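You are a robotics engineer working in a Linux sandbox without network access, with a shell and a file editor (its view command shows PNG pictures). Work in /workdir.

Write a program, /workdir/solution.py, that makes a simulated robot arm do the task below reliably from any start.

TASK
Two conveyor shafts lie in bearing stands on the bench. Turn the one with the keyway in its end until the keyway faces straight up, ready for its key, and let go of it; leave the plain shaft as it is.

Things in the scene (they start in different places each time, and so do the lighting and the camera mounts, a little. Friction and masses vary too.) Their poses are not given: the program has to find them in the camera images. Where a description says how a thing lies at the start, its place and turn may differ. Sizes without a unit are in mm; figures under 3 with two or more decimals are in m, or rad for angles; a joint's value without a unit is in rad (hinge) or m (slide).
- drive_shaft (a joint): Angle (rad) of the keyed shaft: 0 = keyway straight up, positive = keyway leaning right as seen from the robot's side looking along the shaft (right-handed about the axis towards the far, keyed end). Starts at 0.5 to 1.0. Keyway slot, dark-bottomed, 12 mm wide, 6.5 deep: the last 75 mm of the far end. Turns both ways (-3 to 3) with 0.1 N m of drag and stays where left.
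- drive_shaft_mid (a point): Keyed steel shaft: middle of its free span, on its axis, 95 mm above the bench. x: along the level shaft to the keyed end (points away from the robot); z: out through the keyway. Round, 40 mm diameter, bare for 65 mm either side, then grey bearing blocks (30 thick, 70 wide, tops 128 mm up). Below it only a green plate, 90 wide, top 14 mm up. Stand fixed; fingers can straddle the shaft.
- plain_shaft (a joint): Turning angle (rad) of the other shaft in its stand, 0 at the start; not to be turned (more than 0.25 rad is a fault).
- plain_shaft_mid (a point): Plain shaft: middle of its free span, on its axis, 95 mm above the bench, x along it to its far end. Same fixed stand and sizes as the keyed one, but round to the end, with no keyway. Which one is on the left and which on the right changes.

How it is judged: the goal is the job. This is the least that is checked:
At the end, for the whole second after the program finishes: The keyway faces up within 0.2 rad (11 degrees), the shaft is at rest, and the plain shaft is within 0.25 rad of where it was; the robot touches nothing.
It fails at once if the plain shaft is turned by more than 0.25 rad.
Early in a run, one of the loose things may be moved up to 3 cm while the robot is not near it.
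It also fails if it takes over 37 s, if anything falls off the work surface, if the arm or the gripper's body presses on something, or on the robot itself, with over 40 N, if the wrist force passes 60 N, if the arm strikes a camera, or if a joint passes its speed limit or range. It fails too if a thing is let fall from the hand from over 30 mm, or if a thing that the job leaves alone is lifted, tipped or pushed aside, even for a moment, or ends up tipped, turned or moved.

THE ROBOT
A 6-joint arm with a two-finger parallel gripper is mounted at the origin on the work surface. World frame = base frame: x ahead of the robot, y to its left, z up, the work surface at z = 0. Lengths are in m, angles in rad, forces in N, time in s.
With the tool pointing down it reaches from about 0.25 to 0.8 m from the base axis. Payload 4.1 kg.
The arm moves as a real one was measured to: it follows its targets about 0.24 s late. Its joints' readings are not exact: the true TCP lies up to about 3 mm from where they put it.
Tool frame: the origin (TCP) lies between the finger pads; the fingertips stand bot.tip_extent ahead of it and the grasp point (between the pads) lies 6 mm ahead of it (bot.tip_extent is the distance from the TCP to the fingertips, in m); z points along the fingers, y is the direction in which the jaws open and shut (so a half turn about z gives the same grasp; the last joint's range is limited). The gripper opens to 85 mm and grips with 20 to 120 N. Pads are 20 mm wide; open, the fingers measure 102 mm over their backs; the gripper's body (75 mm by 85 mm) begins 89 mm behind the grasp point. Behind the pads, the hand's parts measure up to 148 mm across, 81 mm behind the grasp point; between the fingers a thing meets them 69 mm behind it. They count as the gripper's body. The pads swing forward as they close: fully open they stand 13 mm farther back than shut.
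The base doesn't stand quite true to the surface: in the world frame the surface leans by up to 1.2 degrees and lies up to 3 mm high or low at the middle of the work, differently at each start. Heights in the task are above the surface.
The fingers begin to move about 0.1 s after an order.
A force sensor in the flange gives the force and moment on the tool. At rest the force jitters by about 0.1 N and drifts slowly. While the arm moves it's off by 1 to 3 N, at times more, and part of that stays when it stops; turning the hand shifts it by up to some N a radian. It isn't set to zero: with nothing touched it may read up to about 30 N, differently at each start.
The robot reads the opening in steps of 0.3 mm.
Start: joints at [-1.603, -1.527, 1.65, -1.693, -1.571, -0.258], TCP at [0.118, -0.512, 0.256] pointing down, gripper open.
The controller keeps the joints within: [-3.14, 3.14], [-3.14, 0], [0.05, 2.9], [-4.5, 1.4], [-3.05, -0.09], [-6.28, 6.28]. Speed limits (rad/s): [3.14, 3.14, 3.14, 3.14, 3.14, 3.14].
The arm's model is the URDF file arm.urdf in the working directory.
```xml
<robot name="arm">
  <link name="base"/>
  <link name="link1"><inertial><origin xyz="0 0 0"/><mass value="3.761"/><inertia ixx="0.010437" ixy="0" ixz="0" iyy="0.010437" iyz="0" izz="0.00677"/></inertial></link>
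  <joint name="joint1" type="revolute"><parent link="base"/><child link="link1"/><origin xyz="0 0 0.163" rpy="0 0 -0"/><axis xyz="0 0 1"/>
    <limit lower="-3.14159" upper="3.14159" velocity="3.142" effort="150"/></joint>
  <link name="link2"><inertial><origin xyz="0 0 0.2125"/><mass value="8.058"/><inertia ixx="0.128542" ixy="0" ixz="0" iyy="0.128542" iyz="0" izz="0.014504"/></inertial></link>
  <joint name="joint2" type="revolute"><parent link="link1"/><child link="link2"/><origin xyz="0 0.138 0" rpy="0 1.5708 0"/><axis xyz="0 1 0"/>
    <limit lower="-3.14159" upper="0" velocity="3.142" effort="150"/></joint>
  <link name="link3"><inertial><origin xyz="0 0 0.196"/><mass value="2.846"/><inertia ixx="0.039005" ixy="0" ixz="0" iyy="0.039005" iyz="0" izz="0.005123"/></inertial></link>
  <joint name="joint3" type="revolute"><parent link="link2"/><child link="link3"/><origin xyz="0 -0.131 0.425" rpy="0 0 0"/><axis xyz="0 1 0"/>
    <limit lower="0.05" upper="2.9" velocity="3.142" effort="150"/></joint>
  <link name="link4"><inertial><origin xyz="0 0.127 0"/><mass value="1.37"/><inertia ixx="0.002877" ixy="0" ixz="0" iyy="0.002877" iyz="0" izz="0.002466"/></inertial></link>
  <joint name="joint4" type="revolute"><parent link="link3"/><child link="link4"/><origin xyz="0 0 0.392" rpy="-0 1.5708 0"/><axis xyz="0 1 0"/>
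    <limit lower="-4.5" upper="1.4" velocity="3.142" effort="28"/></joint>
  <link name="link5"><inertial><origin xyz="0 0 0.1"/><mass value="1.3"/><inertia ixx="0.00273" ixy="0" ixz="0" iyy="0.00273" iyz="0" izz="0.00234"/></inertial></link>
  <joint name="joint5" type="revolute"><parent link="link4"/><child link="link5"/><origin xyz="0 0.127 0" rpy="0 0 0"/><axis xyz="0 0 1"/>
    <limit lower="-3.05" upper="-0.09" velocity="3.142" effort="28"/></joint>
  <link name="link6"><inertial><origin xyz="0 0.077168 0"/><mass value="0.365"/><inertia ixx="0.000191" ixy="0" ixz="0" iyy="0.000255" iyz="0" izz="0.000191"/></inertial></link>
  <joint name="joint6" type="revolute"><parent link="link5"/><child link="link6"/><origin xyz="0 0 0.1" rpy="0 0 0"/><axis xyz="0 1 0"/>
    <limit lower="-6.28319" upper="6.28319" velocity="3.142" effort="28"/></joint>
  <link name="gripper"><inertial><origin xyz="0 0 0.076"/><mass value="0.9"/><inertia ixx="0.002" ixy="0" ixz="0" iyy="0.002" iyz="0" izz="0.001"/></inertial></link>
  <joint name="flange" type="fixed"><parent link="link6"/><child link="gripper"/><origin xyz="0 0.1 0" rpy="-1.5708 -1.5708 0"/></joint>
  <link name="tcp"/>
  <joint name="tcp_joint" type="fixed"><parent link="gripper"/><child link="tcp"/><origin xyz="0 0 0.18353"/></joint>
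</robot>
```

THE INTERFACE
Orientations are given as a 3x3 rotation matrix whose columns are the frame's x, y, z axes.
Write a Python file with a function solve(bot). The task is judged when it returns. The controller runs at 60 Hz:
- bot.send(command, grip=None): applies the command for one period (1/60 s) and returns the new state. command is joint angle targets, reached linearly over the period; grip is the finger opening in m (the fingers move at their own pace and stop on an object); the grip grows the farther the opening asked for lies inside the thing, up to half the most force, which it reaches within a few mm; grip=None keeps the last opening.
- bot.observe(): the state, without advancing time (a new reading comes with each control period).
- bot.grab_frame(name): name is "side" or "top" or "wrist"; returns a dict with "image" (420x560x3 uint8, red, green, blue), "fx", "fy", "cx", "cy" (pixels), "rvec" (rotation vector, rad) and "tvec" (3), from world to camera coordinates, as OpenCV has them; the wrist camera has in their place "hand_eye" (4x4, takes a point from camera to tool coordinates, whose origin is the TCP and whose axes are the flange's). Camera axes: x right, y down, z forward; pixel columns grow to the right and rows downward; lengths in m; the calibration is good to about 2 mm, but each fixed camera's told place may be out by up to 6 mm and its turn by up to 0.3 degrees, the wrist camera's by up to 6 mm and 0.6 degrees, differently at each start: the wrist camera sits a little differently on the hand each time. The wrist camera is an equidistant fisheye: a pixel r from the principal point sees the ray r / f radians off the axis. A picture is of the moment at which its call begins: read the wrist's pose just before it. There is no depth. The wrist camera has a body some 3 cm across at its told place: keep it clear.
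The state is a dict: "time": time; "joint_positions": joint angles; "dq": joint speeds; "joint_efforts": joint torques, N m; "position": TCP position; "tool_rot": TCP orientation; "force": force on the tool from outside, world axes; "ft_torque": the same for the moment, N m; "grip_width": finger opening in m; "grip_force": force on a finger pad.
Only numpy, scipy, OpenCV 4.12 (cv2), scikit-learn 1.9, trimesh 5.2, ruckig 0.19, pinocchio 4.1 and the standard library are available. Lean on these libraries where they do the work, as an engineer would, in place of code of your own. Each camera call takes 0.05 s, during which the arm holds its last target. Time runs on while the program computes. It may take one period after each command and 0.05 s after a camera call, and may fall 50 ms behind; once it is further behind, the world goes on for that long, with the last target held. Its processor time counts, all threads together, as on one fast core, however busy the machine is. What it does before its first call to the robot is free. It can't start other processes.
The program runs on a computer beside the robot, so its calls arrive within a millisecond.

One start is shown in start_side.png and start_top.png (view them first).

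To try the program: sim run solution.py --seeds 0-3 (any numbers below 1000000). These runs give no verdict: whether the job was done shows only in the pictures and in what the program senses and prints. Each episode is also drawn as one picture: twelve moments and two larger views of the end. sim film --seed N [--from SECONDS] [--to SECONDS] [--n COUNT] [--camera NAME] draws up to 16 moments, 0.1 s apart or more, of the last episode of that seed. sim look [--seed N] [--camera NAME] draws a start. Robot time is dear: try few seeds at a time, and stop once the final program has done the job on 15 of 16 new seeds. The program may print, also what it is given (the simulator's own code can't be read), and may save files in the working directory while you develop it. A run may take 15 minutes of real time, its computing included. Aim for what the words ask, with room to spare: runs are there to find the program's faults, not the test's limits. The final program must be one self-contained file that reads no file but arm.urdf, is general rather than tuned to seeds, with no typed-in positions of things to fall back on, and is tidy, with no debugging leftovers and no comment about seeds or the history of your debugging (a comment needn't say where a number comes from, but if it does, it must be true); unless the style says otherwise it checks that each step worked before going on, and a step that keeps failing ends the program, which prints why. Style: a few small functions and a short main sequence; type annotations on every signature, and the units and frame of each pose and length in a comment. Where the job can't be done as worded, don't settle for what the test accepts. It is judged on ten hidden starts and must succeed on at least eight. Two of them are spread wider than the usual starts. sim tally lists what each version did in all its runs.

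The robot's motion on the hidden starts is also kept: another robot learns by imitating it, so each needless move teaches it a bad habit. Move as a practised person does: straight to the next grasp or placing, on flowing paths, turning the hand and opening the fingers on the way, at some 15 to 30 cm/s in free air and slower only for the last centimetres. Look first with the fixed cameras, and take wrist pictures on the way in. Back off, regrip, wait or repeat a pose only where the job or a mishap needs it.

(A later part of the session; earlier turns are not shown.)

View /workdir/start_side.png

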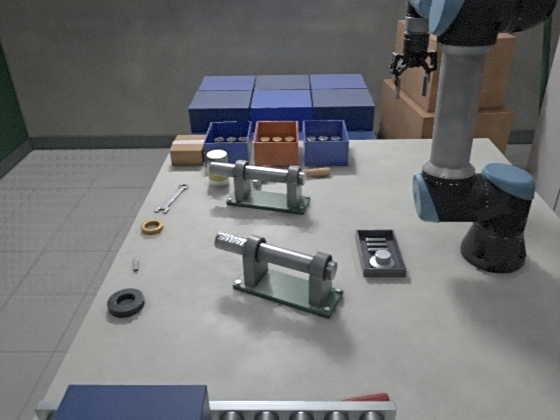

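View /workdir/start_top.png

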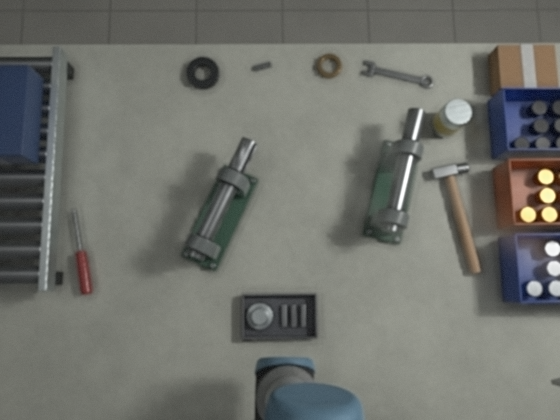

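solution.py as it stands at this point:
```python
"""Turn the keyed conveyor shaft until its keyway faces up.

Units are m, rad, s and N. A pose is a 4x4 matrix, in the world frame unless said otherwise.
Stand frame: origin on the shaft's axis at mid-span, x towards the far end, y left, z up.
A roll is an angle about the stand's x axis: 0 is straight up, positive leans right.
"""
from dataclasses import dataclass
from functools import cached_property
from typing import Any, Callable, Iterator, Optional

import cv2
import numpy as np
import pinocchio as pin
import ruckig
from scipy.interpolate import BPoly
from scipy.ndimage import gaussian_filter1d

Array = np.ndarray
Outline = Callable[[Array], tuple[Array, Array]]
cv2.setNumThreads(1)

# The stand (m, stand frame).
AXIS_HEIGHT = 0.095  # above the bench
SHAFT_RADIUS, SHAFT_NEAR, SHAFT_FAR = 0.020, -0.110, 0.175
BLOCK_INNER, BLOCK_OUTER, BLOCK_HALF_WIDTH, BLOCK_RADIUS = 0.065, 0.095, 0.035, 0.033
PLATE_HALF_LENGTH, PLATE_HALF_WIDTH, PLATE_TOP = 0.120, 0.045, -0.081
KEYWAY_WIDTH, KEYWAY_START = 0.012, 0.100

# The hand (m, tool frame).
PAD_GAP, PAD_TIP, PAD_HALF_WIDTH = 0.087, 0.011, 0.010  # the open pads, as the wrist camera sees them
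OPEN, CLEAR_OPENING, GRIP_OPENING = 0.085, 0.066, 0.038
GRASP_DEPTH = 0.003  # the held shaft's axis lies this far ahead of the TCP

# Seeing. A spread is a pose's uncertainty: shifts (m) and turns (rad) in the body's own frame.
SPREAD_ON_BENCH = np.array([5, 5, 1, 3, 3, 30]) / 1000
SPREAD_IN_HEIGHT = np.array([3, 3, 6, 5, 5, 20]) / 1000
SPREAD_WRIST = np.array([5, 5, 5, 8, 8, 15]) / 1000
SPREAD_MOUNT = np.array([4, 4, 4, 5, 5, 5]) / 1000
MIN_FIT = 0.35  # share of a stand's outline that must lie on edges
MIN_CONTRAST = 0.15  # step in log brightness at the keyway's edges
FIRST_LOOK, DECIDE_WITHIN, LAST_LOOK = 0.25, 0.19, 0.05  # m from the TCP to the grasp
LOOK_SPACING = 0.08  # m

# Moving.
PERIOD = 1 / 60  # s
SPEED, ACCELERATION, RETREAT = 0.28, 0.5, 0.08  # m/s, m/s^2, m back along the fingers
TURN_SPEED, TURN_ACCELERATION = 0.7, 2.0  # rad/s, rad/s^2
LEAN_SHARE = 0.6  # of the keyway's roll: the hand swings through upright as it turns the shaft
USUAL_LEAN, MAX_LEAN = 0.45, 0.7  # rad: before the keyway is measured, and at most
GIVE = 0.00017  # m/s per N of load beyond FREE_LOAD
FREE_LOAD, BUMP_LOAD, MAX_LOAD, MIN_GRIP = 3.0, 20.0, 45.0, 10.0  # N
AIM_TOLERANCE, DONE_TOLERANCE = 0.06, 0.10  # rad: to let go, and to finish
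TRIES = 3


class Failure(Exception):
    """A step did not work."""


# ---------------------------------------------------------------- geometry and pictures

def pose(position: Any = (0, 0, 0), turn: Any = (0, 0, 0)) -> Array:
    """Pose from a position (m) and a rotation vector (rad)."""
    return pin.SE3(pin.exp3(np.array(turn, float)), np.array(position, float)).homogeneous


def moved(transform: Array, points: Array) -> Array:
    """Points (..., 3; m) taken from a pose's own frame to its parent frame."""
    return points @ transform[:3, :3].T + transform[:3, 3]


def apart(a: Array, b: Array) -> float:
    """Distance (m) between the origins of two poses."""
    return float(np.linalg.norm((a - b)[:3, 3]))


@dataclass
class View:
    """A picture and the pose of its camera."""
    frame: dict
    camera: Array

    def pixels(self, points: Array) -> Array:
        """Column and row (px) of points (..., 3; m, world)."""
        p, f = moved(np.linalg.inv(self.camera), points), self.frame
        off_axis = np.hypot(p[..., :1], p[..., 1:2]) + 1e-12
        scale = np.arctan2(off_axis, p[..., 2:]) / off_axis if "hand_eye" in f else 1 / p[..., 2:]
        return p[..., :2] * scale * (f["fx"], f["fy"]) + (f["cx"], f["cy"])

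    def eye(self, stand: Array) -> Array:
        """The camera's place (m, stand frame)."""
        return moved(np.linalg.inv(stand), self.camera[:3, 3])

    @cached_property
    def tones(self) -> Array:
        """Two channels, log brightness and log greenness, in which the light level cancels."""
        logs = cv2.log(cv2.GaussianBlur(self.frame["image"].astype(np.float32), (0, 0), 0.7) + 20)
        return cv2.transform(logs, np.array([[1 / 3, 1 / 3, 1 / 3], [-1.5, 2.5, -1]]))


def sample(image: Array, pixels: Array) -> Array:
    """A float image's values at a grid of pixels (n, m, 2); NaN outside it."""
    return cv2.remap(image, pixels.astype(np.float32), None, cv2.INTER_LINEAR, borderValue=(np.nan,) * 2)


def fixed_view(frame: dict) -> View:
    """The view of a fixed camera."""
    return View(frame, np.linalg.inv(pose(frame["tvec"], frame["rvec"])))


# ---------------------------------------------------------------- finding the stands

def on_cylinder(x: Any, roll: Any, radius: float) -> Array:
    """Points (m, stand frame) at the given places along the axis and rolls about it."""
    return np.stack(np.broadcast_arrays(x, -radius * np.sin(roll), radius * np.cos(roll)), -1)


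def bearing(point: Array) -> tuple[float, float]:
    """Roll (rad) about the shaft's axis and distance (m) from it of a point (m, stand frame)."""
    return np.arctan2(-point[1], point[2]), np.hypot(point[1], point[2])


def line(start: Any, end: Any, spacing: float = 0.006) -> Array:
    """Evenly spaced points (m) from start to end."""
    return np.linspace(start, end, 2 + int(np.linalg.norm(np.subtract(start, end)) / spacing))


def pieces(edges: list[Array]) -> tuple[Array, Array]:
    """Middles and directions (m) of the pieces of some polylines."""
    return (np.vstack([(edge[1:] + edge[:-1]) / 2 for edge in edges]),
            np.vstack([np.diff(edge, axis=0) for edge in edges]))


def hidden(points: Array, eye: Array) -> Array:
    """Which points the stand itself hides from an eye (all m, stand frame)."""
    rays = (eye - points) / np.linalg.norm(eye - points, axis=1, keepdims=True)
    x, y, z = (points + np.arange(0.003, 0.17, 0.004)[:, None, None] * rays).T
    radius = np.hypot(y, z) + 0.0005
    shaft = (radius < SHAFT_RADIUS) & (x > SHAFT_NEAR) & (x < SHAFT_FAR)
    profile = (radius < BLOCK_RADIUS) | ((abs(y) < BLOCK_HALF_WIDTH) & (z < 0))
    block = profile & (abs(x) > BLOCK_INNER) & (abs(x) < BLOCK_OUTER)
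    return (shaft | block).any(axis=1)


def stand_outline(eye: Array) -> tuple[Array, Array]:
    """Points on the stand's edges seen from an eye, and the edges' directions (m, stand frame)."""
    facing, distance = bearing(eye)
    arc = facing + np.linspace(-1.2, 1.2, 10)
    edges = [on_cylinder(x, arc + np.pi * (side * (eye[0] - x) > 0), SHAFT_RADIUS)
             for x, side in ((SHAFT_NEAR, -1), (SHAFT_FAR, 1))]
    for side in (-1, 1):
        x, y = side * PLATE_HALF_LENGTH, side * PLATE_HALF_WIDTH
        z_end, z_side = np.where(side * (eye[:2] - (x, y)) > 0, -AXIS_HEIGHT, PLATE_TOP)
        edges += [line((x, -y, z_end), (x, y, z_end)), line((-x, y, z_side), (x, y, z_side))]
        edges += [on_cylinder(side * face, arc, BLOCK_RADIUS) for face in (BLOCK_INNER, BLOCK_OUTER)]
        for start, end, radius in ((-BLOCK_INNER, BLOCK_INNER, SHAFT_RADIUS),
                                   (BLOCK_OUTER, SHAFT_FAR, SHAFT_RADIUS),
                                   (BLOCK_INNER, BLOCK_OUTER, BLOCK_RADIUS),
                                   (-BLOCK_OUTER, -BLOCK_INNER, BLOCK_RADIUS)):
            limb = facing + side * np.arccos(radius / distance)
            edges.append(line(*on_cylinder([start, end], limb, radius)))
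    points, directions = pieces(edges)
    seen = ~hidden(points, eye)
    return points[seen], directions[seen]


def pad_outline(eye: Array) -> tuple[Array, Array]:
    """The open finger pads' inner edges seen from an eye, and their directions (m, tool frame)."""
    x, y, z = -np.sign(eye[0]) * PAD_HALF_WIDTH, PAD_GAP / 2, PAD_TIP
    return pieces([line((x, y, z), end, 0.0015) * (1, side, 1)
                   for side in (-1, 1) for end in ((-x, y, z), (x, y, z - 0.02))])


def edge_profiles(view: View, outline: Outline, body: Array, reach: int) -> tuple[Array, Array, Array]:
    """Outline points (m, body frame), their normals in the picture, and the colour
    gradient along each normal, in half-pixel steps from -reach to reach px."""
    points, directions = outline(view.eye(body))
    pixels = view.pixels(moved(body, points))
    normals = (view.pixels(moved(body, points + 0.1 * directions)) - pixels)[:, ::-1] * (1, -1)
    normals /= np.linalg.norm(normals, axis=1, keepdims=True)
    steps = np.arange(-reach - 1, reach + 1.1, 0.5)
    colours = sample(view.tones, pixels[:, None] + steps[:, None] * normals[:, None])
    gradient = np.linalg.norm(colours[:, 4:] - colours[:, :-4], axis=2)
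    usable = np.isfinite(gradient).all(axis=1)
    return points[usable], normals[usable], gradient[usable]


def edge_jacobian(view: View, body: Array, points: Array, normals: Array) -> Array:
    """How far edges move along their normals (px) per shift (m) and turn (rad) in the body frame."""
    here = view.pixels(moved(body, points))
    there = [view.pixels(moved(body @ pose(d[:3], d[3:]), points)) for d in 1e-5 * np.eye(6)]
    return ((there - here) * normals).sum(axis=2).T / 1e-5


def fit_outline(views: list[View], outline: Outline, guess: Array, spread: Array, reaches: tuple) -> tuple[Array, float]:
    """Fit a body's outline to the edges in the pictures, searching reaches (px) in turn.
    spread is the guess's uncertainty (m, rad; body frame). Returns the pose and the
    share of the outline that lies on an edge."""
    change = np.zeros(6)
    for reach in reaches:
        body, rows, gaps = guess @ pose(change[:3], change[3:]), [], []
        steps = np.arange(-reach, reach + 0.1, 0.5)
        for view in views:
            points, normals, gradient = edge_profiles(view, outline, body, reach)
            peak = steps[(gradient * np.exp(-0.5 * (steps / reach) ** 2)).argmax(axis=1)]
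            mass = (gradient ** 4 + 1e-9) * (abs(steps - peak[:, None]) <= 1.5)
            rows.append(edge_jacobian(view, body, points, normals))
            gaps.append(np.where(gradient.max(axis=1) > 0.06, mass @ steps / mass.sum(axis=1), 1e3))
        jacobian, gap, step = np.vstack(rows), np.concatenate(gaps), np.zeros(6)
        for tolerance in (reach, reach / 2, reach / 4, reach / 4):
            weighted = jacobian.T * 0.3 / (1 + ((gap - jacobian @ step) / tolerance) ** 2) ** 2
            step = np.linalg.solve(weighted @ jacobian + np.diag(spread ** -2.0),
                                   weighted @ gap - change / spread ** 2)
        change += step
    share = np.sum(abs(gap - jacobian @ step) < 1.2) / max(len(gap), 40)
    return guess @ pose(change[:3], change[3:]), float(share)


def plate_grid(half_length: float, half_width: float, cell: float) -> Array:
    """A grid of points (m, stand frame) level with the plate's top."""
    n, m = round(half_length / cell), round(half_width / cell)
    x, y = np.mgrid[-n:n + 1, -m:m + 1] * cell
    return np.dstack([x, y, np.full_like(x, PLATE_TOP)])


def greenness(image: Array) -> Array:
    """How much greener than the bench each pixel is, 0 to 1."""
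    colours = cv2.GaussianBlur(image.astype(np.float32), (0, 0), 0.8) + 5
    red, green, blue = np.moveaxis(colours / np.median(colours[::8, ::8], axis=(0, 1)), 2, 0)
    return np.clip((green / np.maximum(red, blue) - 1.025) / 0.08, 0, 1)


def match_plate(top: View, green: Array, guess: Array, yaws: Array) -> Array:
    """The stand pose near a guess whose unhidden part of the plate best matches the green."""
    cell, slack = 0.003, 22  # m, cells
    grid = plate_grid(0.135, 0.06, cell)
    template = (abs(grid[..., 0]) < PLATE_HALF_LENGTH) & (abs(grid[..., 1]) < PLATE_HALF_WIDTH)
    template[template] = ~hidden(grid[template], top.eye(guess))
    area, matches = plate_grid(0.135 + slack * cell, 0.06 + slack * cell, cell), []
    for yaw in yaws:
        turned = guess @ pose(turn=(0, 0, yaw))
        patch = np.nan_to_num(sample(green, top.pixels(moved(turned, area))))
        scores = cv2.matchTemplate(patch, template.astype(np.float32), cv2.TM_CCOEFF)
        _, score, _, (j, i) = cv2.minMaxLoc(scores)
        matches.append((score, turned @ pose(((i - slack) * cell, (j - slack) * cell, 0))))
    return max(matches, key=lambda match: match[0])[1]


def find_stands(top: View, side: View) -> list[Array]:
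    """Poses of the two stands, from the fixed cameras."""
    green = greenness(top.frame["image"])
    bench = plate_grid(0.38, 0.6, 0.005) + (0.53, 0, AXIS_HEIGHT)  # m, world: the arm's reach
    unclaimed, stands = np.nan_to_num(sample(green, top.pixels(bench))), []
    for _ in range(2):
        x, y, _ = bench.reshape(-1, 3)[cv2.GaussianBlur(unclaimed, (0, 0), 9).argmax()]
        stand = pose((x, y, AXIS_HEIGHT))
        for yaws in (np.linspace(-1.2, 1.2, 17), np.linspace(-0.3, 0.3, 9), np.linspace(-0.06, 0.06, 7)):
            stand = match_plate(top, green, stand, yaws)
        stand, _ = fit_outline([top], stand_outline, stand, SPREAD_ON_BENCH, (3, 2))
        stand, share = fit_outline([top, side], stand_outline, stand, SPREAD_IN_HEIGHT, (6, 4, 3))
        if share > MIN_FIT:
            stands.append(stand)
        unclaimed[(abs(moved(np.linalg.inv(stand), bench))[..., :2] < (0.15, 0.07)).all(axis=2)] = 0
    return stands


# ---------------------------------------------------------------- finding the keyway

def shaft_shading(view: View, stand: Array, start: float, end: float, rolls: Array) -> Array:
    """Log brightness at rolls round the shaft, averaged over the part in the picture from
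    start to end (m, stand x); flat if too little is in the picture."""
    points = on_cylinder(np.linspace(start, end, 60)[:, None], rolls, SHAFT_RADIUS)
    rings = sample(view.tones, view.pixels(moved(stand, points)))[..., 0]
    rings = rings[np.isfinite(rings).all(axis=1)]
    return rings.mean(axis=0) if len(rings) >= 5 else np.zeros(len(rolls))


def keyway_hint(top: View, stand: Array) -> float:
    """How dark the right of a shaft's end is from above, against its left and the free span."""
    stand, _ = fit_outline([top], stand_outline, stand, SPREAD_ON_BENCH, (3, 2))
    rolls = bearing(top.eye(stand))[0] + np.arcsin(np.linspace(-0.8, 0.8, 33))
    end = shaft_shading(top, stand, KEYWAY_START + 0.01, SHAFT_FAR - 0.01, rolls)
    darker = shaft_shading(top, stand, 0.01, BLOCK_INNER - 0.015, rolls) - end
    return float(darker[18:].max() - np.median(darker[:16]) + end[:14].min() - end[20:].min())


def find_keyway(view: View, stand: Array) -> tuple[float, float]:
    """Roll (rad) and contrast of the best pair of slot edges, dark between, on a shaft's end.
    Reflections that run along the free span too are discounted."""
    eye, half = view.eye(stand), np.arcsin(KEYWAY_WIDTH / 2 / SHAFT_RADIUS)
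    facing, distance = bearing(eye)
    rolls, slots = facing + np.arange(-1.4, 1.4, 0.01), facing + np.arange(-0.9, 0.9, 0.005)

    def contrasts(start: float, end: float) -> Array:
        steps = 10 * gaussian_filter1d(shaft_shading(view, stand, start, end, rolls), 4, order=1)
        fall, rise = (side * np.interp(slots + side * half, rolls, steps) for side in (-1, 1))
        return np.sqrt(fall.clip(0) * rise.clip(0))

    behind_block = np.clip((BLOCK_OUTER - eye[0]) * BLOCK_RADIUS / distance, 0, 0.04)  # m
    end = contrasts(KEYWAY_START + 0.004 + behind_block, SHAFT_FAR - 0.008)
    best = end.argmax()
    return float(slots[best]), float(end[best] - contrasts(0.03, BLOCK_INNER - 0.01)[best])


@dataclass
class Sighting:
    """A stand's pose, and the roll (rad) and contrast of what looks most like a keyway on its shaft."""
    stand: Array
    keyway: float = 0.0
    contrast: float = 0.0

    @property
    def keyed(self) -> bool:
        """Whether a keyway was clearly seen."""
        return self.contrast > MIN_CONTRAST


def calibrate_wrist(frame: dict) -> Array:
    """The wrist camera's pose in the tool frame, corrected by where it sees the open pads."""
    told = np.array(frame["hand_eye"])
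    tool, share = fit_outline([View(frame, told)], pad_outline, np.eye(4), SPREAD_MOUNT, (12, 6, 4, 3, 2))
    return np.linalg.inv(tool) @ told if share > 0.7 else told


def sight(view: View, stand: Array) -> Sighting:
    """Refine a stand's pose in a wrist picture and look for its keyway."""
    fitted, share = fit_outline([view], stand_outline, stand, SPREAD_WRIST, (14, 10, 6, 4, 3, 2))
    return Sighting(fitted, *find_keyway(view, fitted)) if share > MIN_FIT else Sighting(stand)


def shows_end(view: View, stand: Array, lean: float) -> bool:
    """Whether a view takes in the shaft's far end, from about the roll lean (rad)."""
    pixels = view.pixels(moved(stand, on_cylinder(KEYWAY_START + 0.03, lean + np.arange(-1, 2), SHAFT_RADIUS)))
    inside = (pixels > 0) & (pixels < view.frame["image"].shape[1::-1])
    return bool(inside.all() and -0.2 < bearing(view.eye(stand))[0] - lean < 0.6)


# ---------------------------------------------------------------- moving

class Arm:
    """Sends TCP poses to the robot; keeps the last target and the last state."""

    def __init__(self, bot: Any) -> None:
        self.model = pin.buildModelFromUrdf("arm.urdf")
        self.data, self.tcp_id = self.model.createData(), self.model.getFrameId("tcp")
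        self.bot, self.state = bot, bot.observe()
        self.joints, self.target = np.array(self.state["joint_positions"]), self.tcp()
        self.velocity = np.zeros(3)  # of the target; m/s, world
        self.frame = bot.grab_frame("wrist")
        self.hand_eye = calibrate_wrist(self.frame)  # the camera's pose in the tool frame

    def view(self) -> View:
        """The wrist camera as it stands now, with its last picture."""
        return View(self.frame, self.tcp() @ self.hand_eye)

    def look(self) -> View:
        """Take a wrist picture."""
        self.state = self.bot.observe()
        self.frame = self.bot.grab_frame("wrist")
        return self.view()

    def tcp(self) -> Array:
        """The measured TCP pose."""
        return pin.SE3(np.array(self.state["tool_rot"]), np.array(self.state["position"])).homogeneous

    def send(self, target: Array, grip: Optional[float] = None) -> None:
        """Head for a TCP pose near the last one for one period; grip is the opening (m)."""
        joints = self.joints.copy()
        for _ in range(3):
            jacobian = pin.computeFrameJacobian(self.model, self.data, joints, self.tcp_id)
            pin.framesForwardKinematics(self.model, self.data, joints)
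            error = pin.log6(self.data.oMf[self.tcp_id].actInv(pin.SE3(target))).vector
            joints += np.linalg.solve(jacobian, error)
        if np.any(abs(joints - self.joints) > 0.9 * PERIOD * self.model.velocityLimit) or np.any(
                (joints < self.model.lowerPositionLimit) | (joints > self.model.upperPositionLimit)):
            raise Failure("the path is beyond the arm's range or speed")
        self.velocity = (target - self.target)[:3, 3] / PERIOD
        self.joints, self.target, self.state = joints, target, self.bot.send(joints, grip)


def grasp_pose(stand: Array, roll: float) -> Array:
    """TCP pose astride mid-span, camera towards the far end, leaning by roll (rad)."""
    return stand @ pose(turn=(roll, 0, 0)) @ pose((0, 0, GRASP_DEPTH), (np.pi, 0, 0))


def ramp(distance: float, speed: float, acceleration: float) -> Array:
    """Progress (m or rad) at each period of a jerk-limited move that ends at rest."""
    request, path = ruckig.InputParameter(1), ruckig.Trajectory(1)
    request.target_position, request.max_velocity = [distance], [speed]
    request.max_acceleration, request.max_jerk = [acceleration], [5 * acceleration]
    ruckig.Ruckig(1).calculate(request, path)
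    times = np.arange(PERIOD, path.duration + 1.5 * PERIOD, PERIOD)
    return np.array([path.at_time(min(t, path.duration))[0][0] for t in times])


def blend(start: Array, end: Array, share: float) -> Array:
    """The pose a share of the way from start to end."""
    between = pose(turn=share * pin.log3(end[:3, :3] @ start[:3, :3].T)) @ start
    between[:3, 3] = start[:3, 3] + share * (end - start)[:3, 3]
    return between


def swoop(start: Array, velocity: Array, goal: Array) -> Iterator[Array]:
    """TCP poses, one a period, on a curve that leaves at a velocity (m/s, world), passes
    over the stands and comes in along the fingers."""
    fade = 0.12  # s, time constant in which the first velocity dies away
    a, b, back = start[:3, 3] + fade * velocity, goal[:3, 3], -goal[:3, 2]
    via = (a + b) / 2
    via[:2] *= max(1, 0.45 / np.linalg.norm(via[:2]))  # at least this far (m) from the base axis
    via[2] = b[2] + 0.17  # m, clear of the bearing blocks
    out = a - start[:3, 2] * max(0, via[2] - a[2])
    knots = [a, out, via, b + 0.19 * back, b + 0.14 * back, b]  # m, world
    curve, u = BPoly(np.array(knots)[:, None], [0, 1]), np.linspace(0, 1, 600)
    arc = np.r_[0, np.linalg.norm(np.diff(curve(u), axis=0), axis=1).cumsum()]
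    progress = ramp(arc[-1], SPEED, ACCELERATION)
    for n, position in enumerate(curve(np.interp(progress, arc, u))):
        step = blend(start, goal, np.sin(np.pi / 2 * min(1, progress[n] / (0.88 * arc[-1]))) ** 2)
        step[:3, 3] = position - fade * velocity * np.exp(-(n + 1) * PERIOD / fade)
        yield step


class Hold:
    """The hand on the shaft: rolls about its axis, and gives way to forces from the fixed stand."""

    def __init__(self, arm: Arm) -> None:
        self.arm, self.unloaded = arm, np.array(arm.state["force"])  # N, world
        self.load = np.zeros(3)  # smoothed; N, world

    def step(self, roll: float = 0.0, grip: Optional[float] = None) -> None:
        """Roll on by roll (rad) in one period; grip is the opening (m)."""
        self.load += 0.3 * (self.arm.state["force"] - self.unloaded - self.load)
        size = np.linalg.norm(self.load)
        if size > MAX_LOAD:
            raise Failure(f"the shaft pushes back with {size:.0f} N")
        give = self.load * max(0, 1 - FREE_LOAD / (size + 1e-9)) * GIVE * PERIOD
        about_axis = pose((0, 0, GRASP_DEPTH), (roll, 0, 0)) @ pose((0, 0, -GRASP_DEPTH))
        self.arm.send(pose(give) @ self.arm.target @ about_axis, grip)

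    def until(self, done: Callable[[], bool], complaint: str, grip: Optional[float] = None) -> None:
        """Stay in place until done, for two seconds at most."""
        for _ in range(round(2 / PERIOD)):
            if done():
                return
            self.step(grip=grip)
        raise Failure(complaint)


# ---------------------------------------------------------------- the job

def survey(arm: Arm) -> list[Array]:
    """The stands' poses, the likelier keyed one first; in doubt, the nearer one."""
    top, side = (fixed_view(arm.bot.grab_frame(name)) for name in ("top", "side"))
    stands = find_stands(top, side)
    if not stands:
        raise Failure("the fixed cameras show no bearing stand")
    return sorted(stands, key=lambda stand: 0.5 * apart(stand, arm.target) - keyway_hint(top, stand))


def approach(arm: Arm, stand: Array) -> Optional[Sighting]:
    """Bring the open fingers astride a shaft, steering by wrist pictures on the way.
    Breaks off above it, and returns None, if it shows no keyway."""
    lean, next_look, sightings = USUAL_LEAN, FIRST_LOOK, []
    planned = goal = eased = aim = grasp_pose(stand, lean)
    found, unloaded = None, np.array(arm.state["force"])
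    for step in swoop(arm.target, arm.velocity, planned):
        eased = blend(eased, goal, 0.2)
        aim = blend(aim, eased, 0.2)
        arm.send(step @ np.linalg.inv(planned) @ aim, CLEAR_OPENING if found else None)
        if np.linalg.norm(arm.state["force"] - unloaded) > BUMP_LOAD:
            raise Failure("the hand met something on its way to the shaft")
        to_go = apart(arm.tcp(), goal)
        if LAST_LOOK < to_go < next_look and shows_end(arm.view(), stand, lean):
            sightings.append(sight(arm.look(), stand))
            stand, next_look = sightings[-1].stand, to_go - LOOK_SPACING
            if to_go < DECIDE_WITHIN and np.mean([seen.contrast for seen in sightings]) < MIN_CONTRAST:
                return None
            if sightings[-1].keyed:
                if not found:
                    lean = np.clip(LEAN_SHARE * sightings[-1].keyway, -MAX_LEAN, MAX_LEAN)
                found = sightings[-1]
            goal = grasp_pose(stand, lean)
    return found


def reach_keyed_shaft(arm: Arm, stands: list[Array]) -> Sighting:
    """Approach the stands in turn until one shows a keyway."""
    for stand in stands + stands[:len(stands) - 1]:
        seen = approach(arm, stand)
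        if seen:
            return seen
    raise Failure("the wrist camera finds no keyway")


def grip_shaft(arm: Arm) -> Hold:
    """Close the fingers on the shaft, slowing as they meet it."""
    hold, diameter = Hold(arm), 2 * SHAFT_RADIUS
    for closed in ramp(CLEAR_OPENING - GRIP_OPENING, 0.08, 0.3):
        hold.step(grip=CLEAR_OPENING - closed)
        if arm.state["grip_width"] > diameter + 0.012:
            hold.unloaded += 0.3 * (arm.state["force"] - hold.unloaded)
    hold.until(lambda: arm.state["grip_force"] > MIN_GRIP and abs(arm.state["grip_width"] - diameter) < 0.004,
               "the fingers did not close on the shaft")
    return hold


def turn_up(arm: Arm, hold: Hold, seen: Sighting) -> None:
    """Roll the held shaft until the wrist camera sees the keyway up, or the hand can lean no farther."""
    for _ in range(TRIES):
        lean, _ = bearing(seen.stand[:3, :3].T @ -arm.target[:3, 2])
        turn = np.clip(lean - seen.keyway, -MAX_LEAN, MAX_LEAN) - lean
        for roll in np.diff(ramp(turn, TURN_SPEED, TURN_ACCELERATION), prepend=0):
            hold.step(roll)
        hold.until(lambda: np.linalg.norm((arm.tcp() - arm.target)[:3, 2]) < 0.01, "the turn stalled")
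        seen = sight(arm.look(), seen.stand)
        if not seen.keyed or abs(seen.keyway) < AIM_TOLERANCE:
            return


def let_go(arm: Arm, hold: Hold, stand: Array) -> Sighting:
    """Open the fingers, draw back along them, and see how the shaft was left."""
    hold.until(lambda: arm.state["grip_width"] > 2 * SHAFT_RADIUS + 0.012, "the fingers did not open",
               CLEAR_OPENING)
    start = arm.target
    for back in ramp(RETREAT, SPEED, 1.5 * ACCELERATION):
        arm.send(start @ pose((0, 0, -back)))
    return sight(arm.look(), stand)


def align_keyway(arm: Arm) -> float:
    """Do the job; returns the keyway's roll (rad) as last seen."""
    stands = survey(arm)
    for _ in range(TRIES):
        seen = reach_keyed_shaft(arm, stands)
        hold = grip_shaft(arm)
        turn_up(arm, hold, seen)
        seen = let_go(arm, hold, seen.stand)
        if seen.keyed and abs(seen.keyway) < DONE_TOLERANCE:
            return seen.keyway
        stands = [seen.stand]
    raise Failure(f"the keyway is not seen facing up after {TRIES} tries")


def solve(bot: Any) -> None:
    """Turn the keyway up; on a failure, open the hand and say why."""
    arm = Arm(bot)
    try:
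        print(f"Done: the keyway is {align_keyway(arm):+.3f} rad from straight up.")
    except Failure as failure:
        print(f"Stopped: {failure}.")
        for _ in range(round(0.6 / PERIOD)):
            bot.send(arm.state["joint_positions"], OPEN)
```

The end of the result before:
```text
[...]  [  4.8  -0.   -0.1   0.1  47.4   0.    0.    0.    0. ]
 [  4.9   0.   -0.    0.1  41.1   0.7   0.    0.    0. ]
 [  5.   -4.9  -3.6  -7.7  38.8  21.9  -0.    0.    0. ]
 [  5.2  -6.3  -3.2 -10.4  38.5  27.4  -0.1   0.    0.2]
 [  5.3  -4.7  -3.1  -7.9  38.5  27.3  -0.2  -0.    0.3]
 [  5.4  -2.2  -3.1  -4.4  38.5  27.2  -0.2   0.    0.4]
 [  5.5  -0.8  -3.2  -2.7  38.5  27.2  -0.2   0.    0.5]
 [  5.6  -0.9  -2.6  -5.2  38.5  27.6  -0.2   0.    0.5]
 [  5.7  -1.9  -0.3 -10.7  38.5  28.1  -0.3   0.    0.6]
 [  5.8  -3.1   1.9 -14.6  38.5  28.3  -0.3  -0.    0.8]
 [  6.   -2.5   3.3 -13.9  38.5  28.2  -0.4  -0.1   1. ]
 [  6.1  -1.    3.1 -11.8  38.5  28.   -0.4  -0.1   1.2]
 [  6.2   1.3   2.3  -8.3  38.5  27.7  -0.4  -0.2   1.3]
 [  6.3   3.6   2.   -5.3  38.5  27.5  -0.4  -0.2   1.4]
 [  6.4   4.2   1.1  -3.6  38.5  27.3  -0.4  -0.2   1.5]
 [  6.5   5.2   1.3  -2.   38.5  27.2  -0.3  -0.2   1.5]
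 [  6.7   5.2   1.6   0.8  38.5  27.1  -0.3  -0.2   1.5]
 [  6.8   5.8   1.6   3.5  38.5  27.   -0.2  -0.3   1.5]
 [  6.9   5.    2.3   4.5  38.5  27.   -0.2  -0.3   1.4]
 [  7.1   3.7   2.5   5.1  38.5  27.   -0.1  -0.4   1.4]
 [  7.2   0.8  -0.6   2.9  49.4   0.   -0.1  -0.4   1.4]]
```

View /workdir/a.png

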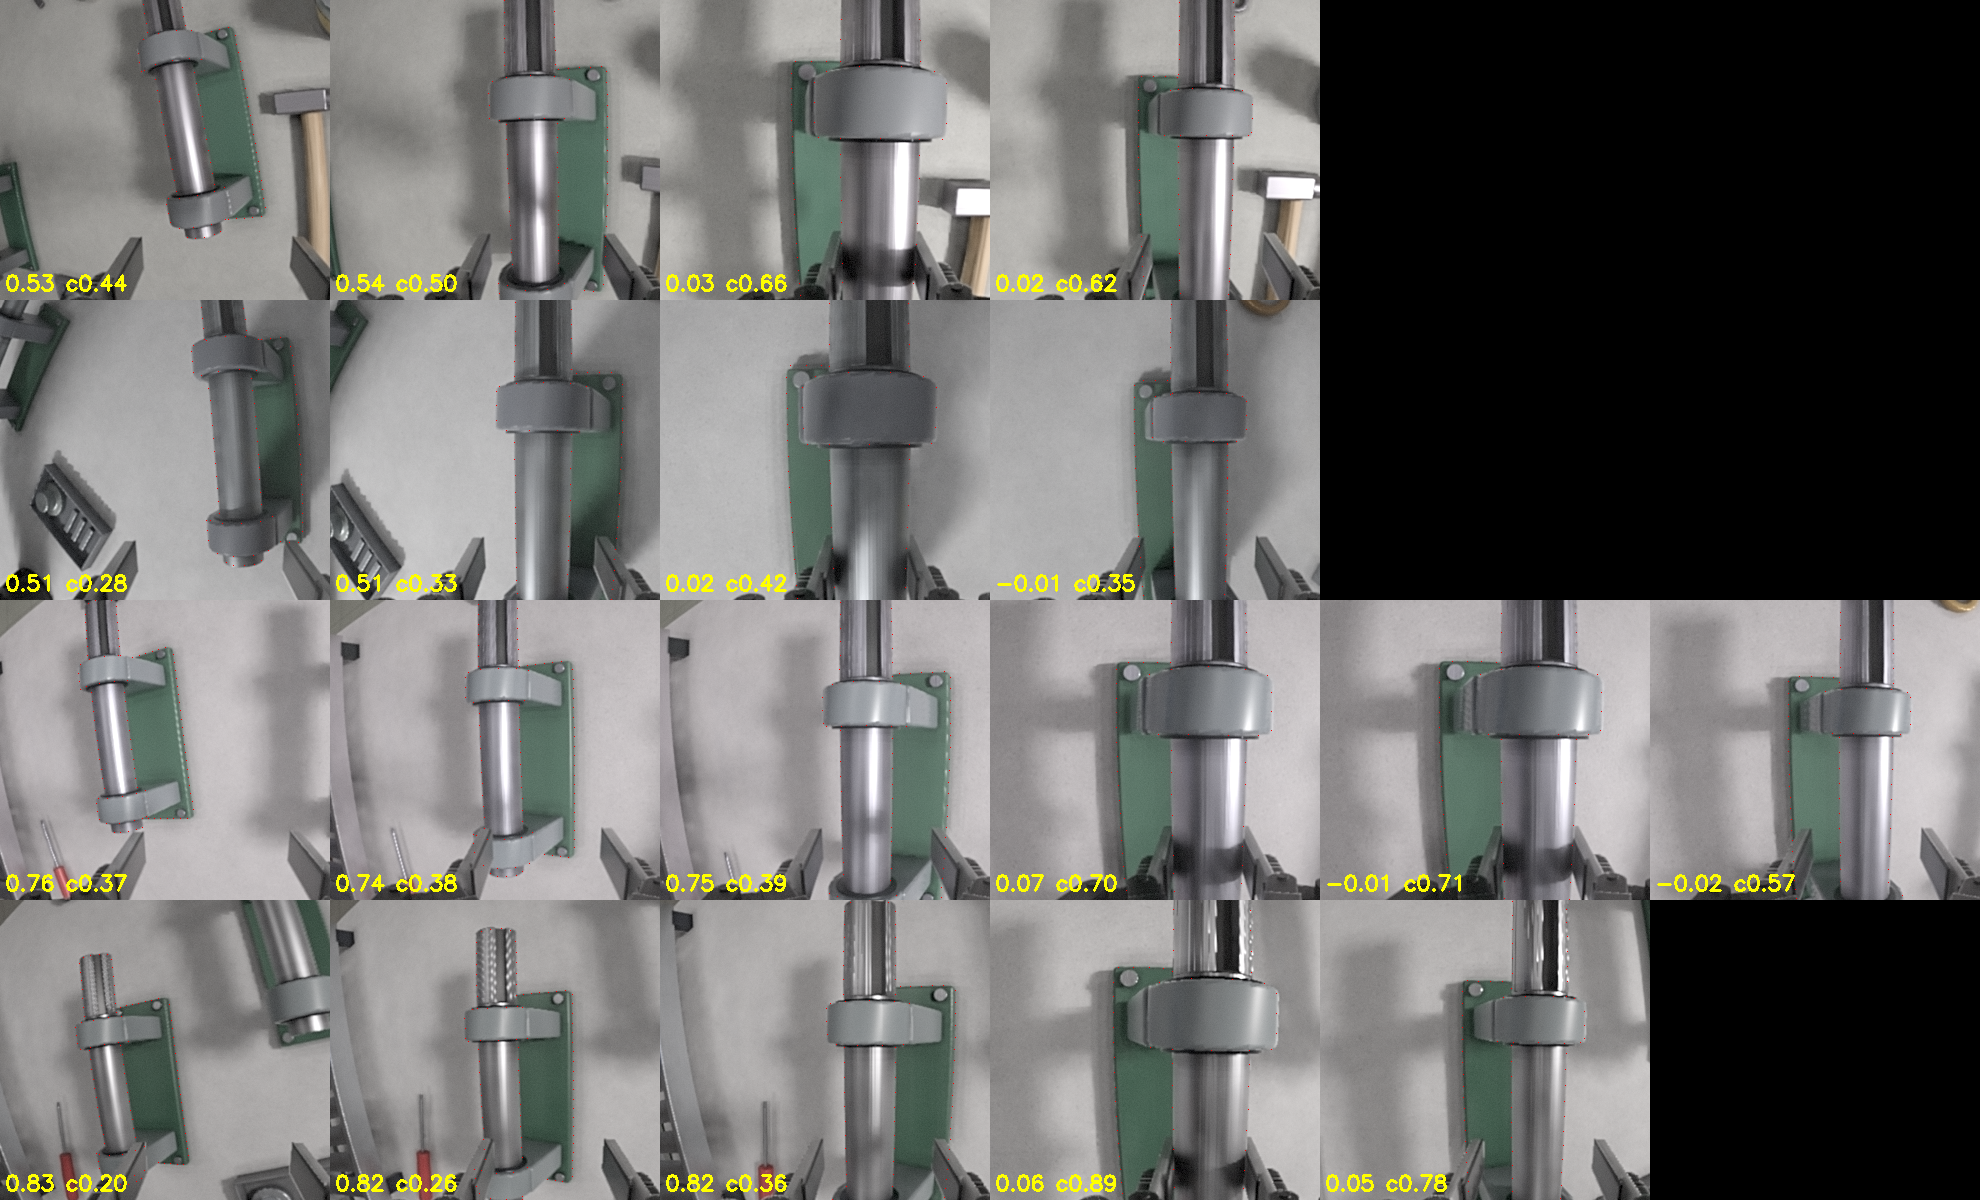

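```bash
cd /workdir; cat > h2.py <<'E'
import pickle,glob,sys
from solution import *
np.set_printoptions(suppress=True,precision=1,linewidth=170)
L=pickle.load(open(sorted(glob.glob('data/r*'))[-int(sys.argv[1])],'rb'))
h={round(r[0],3):r for r in L['h']};s=L['looks'][-2][2];I=np.linalg.inv(s)
for st,T,g in L['log'][::5]:
    if st['time']<L['h'][0][0]-.8: continue
    M=pin.SE3(st['tool_rot'],st['position']).homogeneous
    print('%.2f'%st['time'],(I@T@[0,0,.003,1])[:3]*1e3,(I@M@[0,0,.003,1])[:3]*1e3,'%.3f %.3f'%(bearing(-(I@T)[:3,2])[0],bearing(-(I@M)[:3,2])[0]),np.array(h.get(round(st['time'],3),[0])[1:6]))
E
python h2.py 3
```

```text
2.79 [ -8.2 -23.3  87.6] [-43.5 -27.3 121.2] 0.434 0.429 []
2.88 [ -3.6 -20.4  64.4] [-28.7 -26.4 108.4] 0.382 0.433 []
2.96 [ -2.2 -16.1  44. ] [-18.  -25.2  93.7] 0.341 0.421 []
3.04 [ -2.  -11.2  27.8] [-10.8 -23.   76.3] 0.319 0.396 []
3.12 [-2.  -6.5 15.5] [ -6.5 -19.7  58.4] 0.310 0.368 []
3.26 [-1.5 -2.6  6.5] [ -3.3 -13.   34.3] 0.307 0.335 []
3.34 [-0.9 -0.   0.7] [-2.5 -9.3 23.5] 0.306 0.323 []
3.42 [-0.6  1.2 -2. ] [-1.8 -5.9 14.5] 0.306 0.315 []
3.51 [-0.5  1.5 -2.7] [-1.3 -3.   7.6] 0.306 0.311 []
3.59 [-0.4  1.5 -2.7] [-1. -1.  3.] 0.306 0.309 [ 0.1  0.  -0.1 66.   0. ]
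3.67 [-0.4  1.5 -2.7] [-0.7  0.2  0.3] 0.306 0.307 [-0.  0.  0. 66.  0.]
3.76 [-0.4  1.5 -2.7] [-0.6  0.8 -1.1] 0.306 0.307 [ 0.1 -0.  -0.1 65.7  0. ]
3.84 [-0.4  1.5 -2.7] [-0.5  1.2 -1.9] 0.306 0.306 [ 0.  -0.1  0.1 64.5  0. ]
3.92 [-0.4  1.5 -2.7] [-0.5  1.3 -2.3] 0.306 0.306 [-0.1 -0.1 -0.2 61.6  0. ]
4.01 [-0.4  1.5 -2.7] [-0.5  1.4 -2.5] 0.306 0.306 [-0.  -0.  -0.1 57.1  0. ]
4.09 [-0.4  1.5 -2.7] [-0.5  1.5 -2.6] 0.306 0.306 [ 0.   0.   0.  51.8  0. ]
4.17 [-0.4  1.5 -2.7] [-0.4  1.5 -2.6] 0.306 0.306 [ 0.   0.   0.  46.5  0. ]
4.26 [-0.4  1.5 -2.7] [-0.4  1.5 -2.7] 0.306 0.306 [ 0.1  0.1 -0.  42.   0. ]
4.34 [-0.4  1.5 -2.7] [-0.4  1.1 -2.6] 0.306 0.305 [ 0.3  3.2 -0.4 39.4 11.7]
4.42 [-0.4  1.5 -2.7] [-0.4  1.1 -2.5] 0.306 0.305 [ 0.1  3.  -1.9 38.8 26.7]
4.51 [-0.4  1.5 -2.7] [-0.4  1.1 -2.5] 0.305 0.304 [ 0.1  3.1 -2.4 38.5 28.9]
4.59 [-0.4  1.5 -2.7] [-0.4  1.  -2.4] 0.298 0.304 [ 0.2  3.1 -2.4 38.5 28.9]
4.67 [-0.4  1.5 -2.7] [-0.5  1.  -2.5] 0.280 0.302 [-0.1  3.1 -2.5 38.5 28.9]
4.76 [-0.4  1.5 -2.7] [-0.5  1.  -2.5] 0.248 0.296 [-0.1  2.9 -2.6 38.5 28.8]
4.84 [-0.4  1.5 -2.7] [-0.5  1.  -2.6] 0.203 0.282 [ 0.1  2.5 -2.8 38.5 28.9]
4.92 [-0.4  1.4 -2.7] [-0.5  0.8 -2.6] 0.148 0.257 [-0.1  2.5 -3.  38.5 28.9]
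5.01 [-0.4  1.4 -2.7] [-0.5  0.7 -2.7] 0.090 0.221 [-0.6  2.8 -3.1 38.5 28.9]
5.09 [-0.4  1.4 -2.7] [-0.5  0.5 -2.8] 0.032 0.176 [-0.8  2.7 -3.1 38.5 28.9]
5.17 [-0.5  1.4 -2.6] [-0.5  0.3 -2.9] -0.027 0.125 [-1.1  3.6 -3.  38.5 28.9]
5.26 [-0.5  1.4 -2.6] [-0.5  0.  -2.9] -0.083 0.070 [-1.2  4.2 -2.  38.5 28.9]
5.34 [-0.5  1.4 -2.6] [-0.5 -0.2 -3. ] -0.132 0.014 [-1.5  5.4 -0.7 38.5 28.8]
5.42 [-0.5  1.3 -2.6] [-0.5 -0.4 -3. ] -0.168 -0.041 [-1.4  7.4  2.3 38.5 28.7]
5.51 [-0.5  1.2 -2.6] [-0.5 -0.6 -3. ] -0.191 -0.091 [-0.  10.5  7.  38.5 28.5]
5.59 [-0.5  1.  -2.7] [-0.5 -0.7 -2.9] -0.201 -0.132 [ 2.  15.2 13.3 38.5 28.3]
5.67 [-0.4  0.8 -2.9] [-0.5 -0.7 -2.9] -0.203 -0.162 [ 4.  19.5 20.2 38.5 28.2]
5.76 [-0.4  0.4 -3.1] [-0.5 -0.8 -2.9] -0.203 -0.182 [ 5.6 22.8 24.7 38.5 28.1]
5.84 [-0.3  0.1 -3.4] [-0.5 -0.9 -2.9] -0.203 -0.194 [ 6.  23.6 25.4 38.5 28.2]
5.97 [-0.2 -0.3 -3.6] [-0.5 -1.1 -2.9] -0.203 -0.202 [ 4.8 19.8 19.8 38.5 28.9]
6.06 [-0.2 -0.5 -3.8] [-0.4 -0.2 -3.4] -0.203 -0.201 [ 1.9  6.4  7.6 47.1  0. ]
6.14 [-0.2 -0.5 -3.7] [-0.3 -0.1 -3.6] -0.203 -0.202 []
6.22 [-0.2 -0.3 -2.8] [-0.2 -0.2 -3.6] -0.203 -0.203 []
6.31 [-0.2  0.5  1.1] [-0.2 -0.3 -3.5] -0.203 -0.203 []
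6.39 [-0.2  2.3  9.8] [-0.2 -0.1 -2.5] -0.203 -0.203 []
6.47 [-0.1  4.9 22.4] [-0.2  0.6  0.8] -0.203 -0.203 []
6.56 [-0.1  7.9 36.9] [-0.2  1.9  7.1] -0.203 -0.202 []
6.64 [-0.1 10.9 51.2] [-0.1  3.7 16.7] -0.203 -0.203 []
6.72 [-0.1 13.3 63.2] [-0.   6.  28.5] -0.203 -0.203 []
6.81 [-0.1 14.9 70.8] [ 0.   8.4 41. ] -0.203 -0.203 []
6.89 [-0.  15.6 74. ] [ 0.1 10.7 52.6] -0.203 -0.203 []
6.97 [-0.  15.7 74.6] [ 0.1 12.5 61.6] -0.203 -0.204 []
```

```bash
cd /workdir; cat > piv.py <<'E'
import pickle,glob,sys
from solution import *
for f in sorted(glob.glob('data/r*'))[-int(sys.argv[1]):]:
    L=pickle.load(open(f,'rb'));S=[st for st,T,g in L['log'] if st['grip_force']>22]
    if not S: continue
    A=np.vstack([np.hstack([s['tool_rot'][:,2:],-np.eye(3)]) for s in S]);b=-np.concatenate([s['position'] for s in S])
    x=np.linalg.lstsq(A,b,rcond=None)[0];print('pivot depth, centre',(x*1e3).round(1),'maxload',np.linalg.norm(np.array(L['h'])[:,1:4],axis=1).max().round())
E
python piv.py 7
```

```text
pivot depth, centre [  1.9 550.1 242.2 100.8] maxload 20.0
pivot depth, centre [  1.7 488.3 165.1  97.1] maxload 24.0
pivot depth, centre [   2.3  591.4 -271.5   93.8] maxload 14.0
pivot depth, centre [  -1.1  586.4 -182.    94.1] maxload 35.0
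pivot depth, centre [  1.8 613.6 128.9  97.4] maxload 13.0
pivot depth, centre [  1.6 488.2 165.2  96.8] maxload 15.0
```

```bash
cd /workdir; python - <<'E'
s=open('solution.py').read()
def rep(a,b):
    global s
    assert a in s,a
    s=s.replace(a,b)
rep("0.087, 0.011,","0.087, 0.010,")
rep("        self.load = np.zeros(3)  # smoothed; N, world\n","        self.load = np.zeros(3)  # smoothed; N, world\n        self.depth = GRASP_DEPTH  # of the shaft's axis; m, tool z\n")
rep("pose((0, 0, GRASP_DEPTH), (roll, 0, 0)) @ pose((0, 0, -GRASP_DEPTH))","pose((0, 0, self.depth), (roll, 0, 0)) @ pose((0, 0, -self.depth))")
rep('''lean no farther."""
''','''lean no farther."""
    held = sight(arm.look(), seen.stand)
    if held.keyed:
        seen, hold.depth = held, (np.linalg.inv(arm.tcp()) @ held.stand)[2, 3]
''')
rep("lean - seen.keyway,","lean - OVERTURN * seen.keyway,")
rep("LEAN_SHARE = 0.6  # of the keyway's roll: the hand swings through upright as it turns the shaft\nUSUAL_LEAN, MAX_LEAN = 0.45, 0.7  # rad: before the keyway is measured, and at most",
"OVERTURN = 1.05  # the hand's turn over the shaft's: the pads creep\nUSUAL_LEAN, MAX_LEAN = 0.42, 0.75  # the hand's roll (rad) at the grasp, and at most\nMAX_SLANT = 0.5  # rad between the hand and the keyway, so that the camera sees into it")
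rep('''                if not found:
                    lean = np.clip(LEAN_SHARE * sightings[-1].keyway, -MAX_LEAN, MAX_LEAN)
                found = sightings[-1]
''','''                found = sightings[-1]
                lean = np.clip(lean, found.keyway - MAX_SLANT, found.keyway + MAX_SLANT)
                lean = np.clip(lean, -MAX_LEAN, MAX_LEAN)
''')
rep("GIVE = 0.00017","GIVE = 0.0002")
open('solution.py','w').write(s)
E
cat solution.py tail.py > dev.py; cp dev.py wrong.py; cat >> wrong.py <<'E'
_sv=survey
def survey(a): return _sv(a)[::-1]
E
sim run dev.py --seeds 0-1 | grep -v drawn; sim run wrong.py --seeds 10-13 | grep -v peaks; python piv.py 6
```

```text
seed 0: ran (15.92 s, 0.09 s of it while the program computed)
  peaks (forces smoothed over 0.04 s; joint_speed as a share of its limit): {'wrist_N': 19.51, 'joint_speed': 0.45}
  printed:
     look t3.31 [550.2 245.   96.7] roll 0.971 c 0.34
     look t3.67 [550.2 243.2  96.4] roll 0.961 c 0.38
     look t4.04 [550.3 240.7  98.5] roll 0.950 c 0.45
     look t5.44 [551.2 241.1  95.8] roll 0.965 c 0.53
     look t7.64 [552.7 237.3  96.5] roll 0.066 c 0.72
     look t8.39 [553.9 234.2  94.2] roll 0.006 c 0.64
     look t9.54 [551.6 238.9 101. ] roll -0.111 c 0.69
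     look t10.94 [550.4 240.1  98.8] roll -0.136 c 0.35
     look t12.44 [550.9 239.3  98.7] roll 0.136 c 0.41
     look t13.43 [551.1 239.3  98.9] roll -0.017 c 0.30
     look t14.57 [550.8 240.   97.4] roll -0.013 c 0.30
    Done: the keyway is -0.013 rad from straight up.
     maxload [ 5.8 17.  11.5] grip 28.0 give [-0.3  1.   1.7]
seed 1: ran (8.47 s, 0.11 s of it while the program computed)
  peaks (forces smoothed over 0.04 s; joint_speed as a share of its limit): {'wrist_N': 20.62, 'joint_speed': 0.31}
  printed:
     look t2.76 [ 585.  -182.3   91.7] roll 0.515 c 0.27
     look t3.16 [ 585.7 -180.8   91.3] roll 0.500 c 0.32
     look t4.46 [ 586.8 -181.6   93.9] roll 0.491 c 0.41
     look t5.96 [ 586.7 -181.3   93.2] roll 0.025 c 0.51
     look t7.12 [ 586.4 -181.6   91.9] roll 0.000 c 0.40
    Done: the keyway is +0.000 rad from straight up.
     maxload [ 4.5 10.2 15.6] grip 29.0 give [ 1.1 -1.2 -0.4]
2 run
seed 10: ran (10.75 s, 0.12 s of it while the program computed)
  printed:
     look t1.73 [ 488.5 -306.1   91.9] roll 1.415 c 0.12
     look t2.13 [ 487.  -307.3   93. ] roll 1.292 c 0.10
     look t3.92 [536.1 128.3  92.9] roll 0.972 c 0.36
     look t4.30 [534.9 124.6  95.5] roll 0.956 c 0.42
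     look t4.65 [535.3 123.2  96.6] roll 0.944 c 0.47
     look t6.05 [535.8 122.9  96.4] roll 0.943 c 0.59
     look t8.23 [536.2 121.7  97.1] roll 0.032 c 0.74
     look t9.40 [536.1 120.5  94.5] roll 0.030 c 0.59
    Done: the keyway is +0.030 rad from straight up.
     maxload [ 6.3  5.3 13. ] grip 28.0 give [ 0.3 -0.8  1.5]
seed 11: ran (10.72 s, 0.1 s of it while the program computed)
  printed:
     look t2.20 [ 592.6 -192.4   87. ] roll 1.277 c 0.10
     look t2.58 [ 591.8 -193.1   86. ] roll 1.189 c 0.11
     look t4.15 [413.6 157.6  86.8] roll 0.771 c 0.21
     look t4.58 [415.5 156.7  82.7] roll 0.764 c 0.25
     look t4.95 [417.1 155.1  82.6] roll 0.778 c 0.37
     look t6.33 [417.5 154.2  84.5] roll 0.761 c 0.49
     look t8.22 [416.4 150.8  87. ] roll 0.029 c 0.90
     look t9.37 [416.  148.6  84.8] roll 0.018 c 0.77
    Done: the keyway is +0.018 rad from straight up.
     maxload [ 9.1 29.9 23.4] grip 31.0 give [0.2 0.  3.5]
seed 12: ran (13.07 s, 0.12 s of it while the program computed)
  printed:
     look t3.45 [395.2 352.3  93.1] roll -0.188 c 0.02
     look t3.82 [394.4 351.   92.3] roll -0.343 c 0.02
     look t6.83 [ 446.2 -310.4   99.8] roll 0.487 c 0.15
     look t8.38 [ 447.3 -310.9  100.7] roll 0.902 c 0.23
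     look t10.55 [ 447.7 -310.5  100.2] roll -0.024 c 0.44
     look t11.72 [ 447.5 -311.    98.4] roll -0.009 c 0.45
    Done: the keyway is -0.009 rad from straight up.
     maxload [11.9  4.9 15.4] grip 27.0 give [0.4 0.1 1.4]
seed 13: ran (9.48 s, 0.1 s of it while the program computed)
  printed:
     look t3.03 [597.6 122.   94.1] roll -0.229 c 0.04
     look t3.40 [596.6 121.6  94.7] roll -0.372 c 0.03
     look t5.45 [ 446.6 -245.3   97.3] roll 1.002 c 0.14
     look t7.13 [597.9 122.3  94.1] roll -0.261 c 0.04
     look t7.53 [596.4 121.6  95.1] roll -0.420 c 0.02
    Stopped: the wrist camera finds no keyway.
seed 10 drawn, picture: /workdir/pics/film_47_10.png
seed 11 drawn, picture: /workdir/pics/film_47_11.png
seed 12 drawn, picture: /workdir/pics/film_47_12.png
seed 13 drawn, picture: /workdir/pics/film_47_13.png
4 run
pivot depth, centre [  -0.6  586.7 -182.    94.7] maxload 19.0
pivot depth, centre [  2.7 550.3 242.1 100.6] maxload 19.0
pivot depth, centre [  2.1 535.3 122.6  98. ] maxload 14.0
pivot depth, centre [   3.5  446.2 -310.    99.9] maxload 20.0
pivot depth, centre [ -1.7 417.5 156.   89.7] maxload 31.0
```

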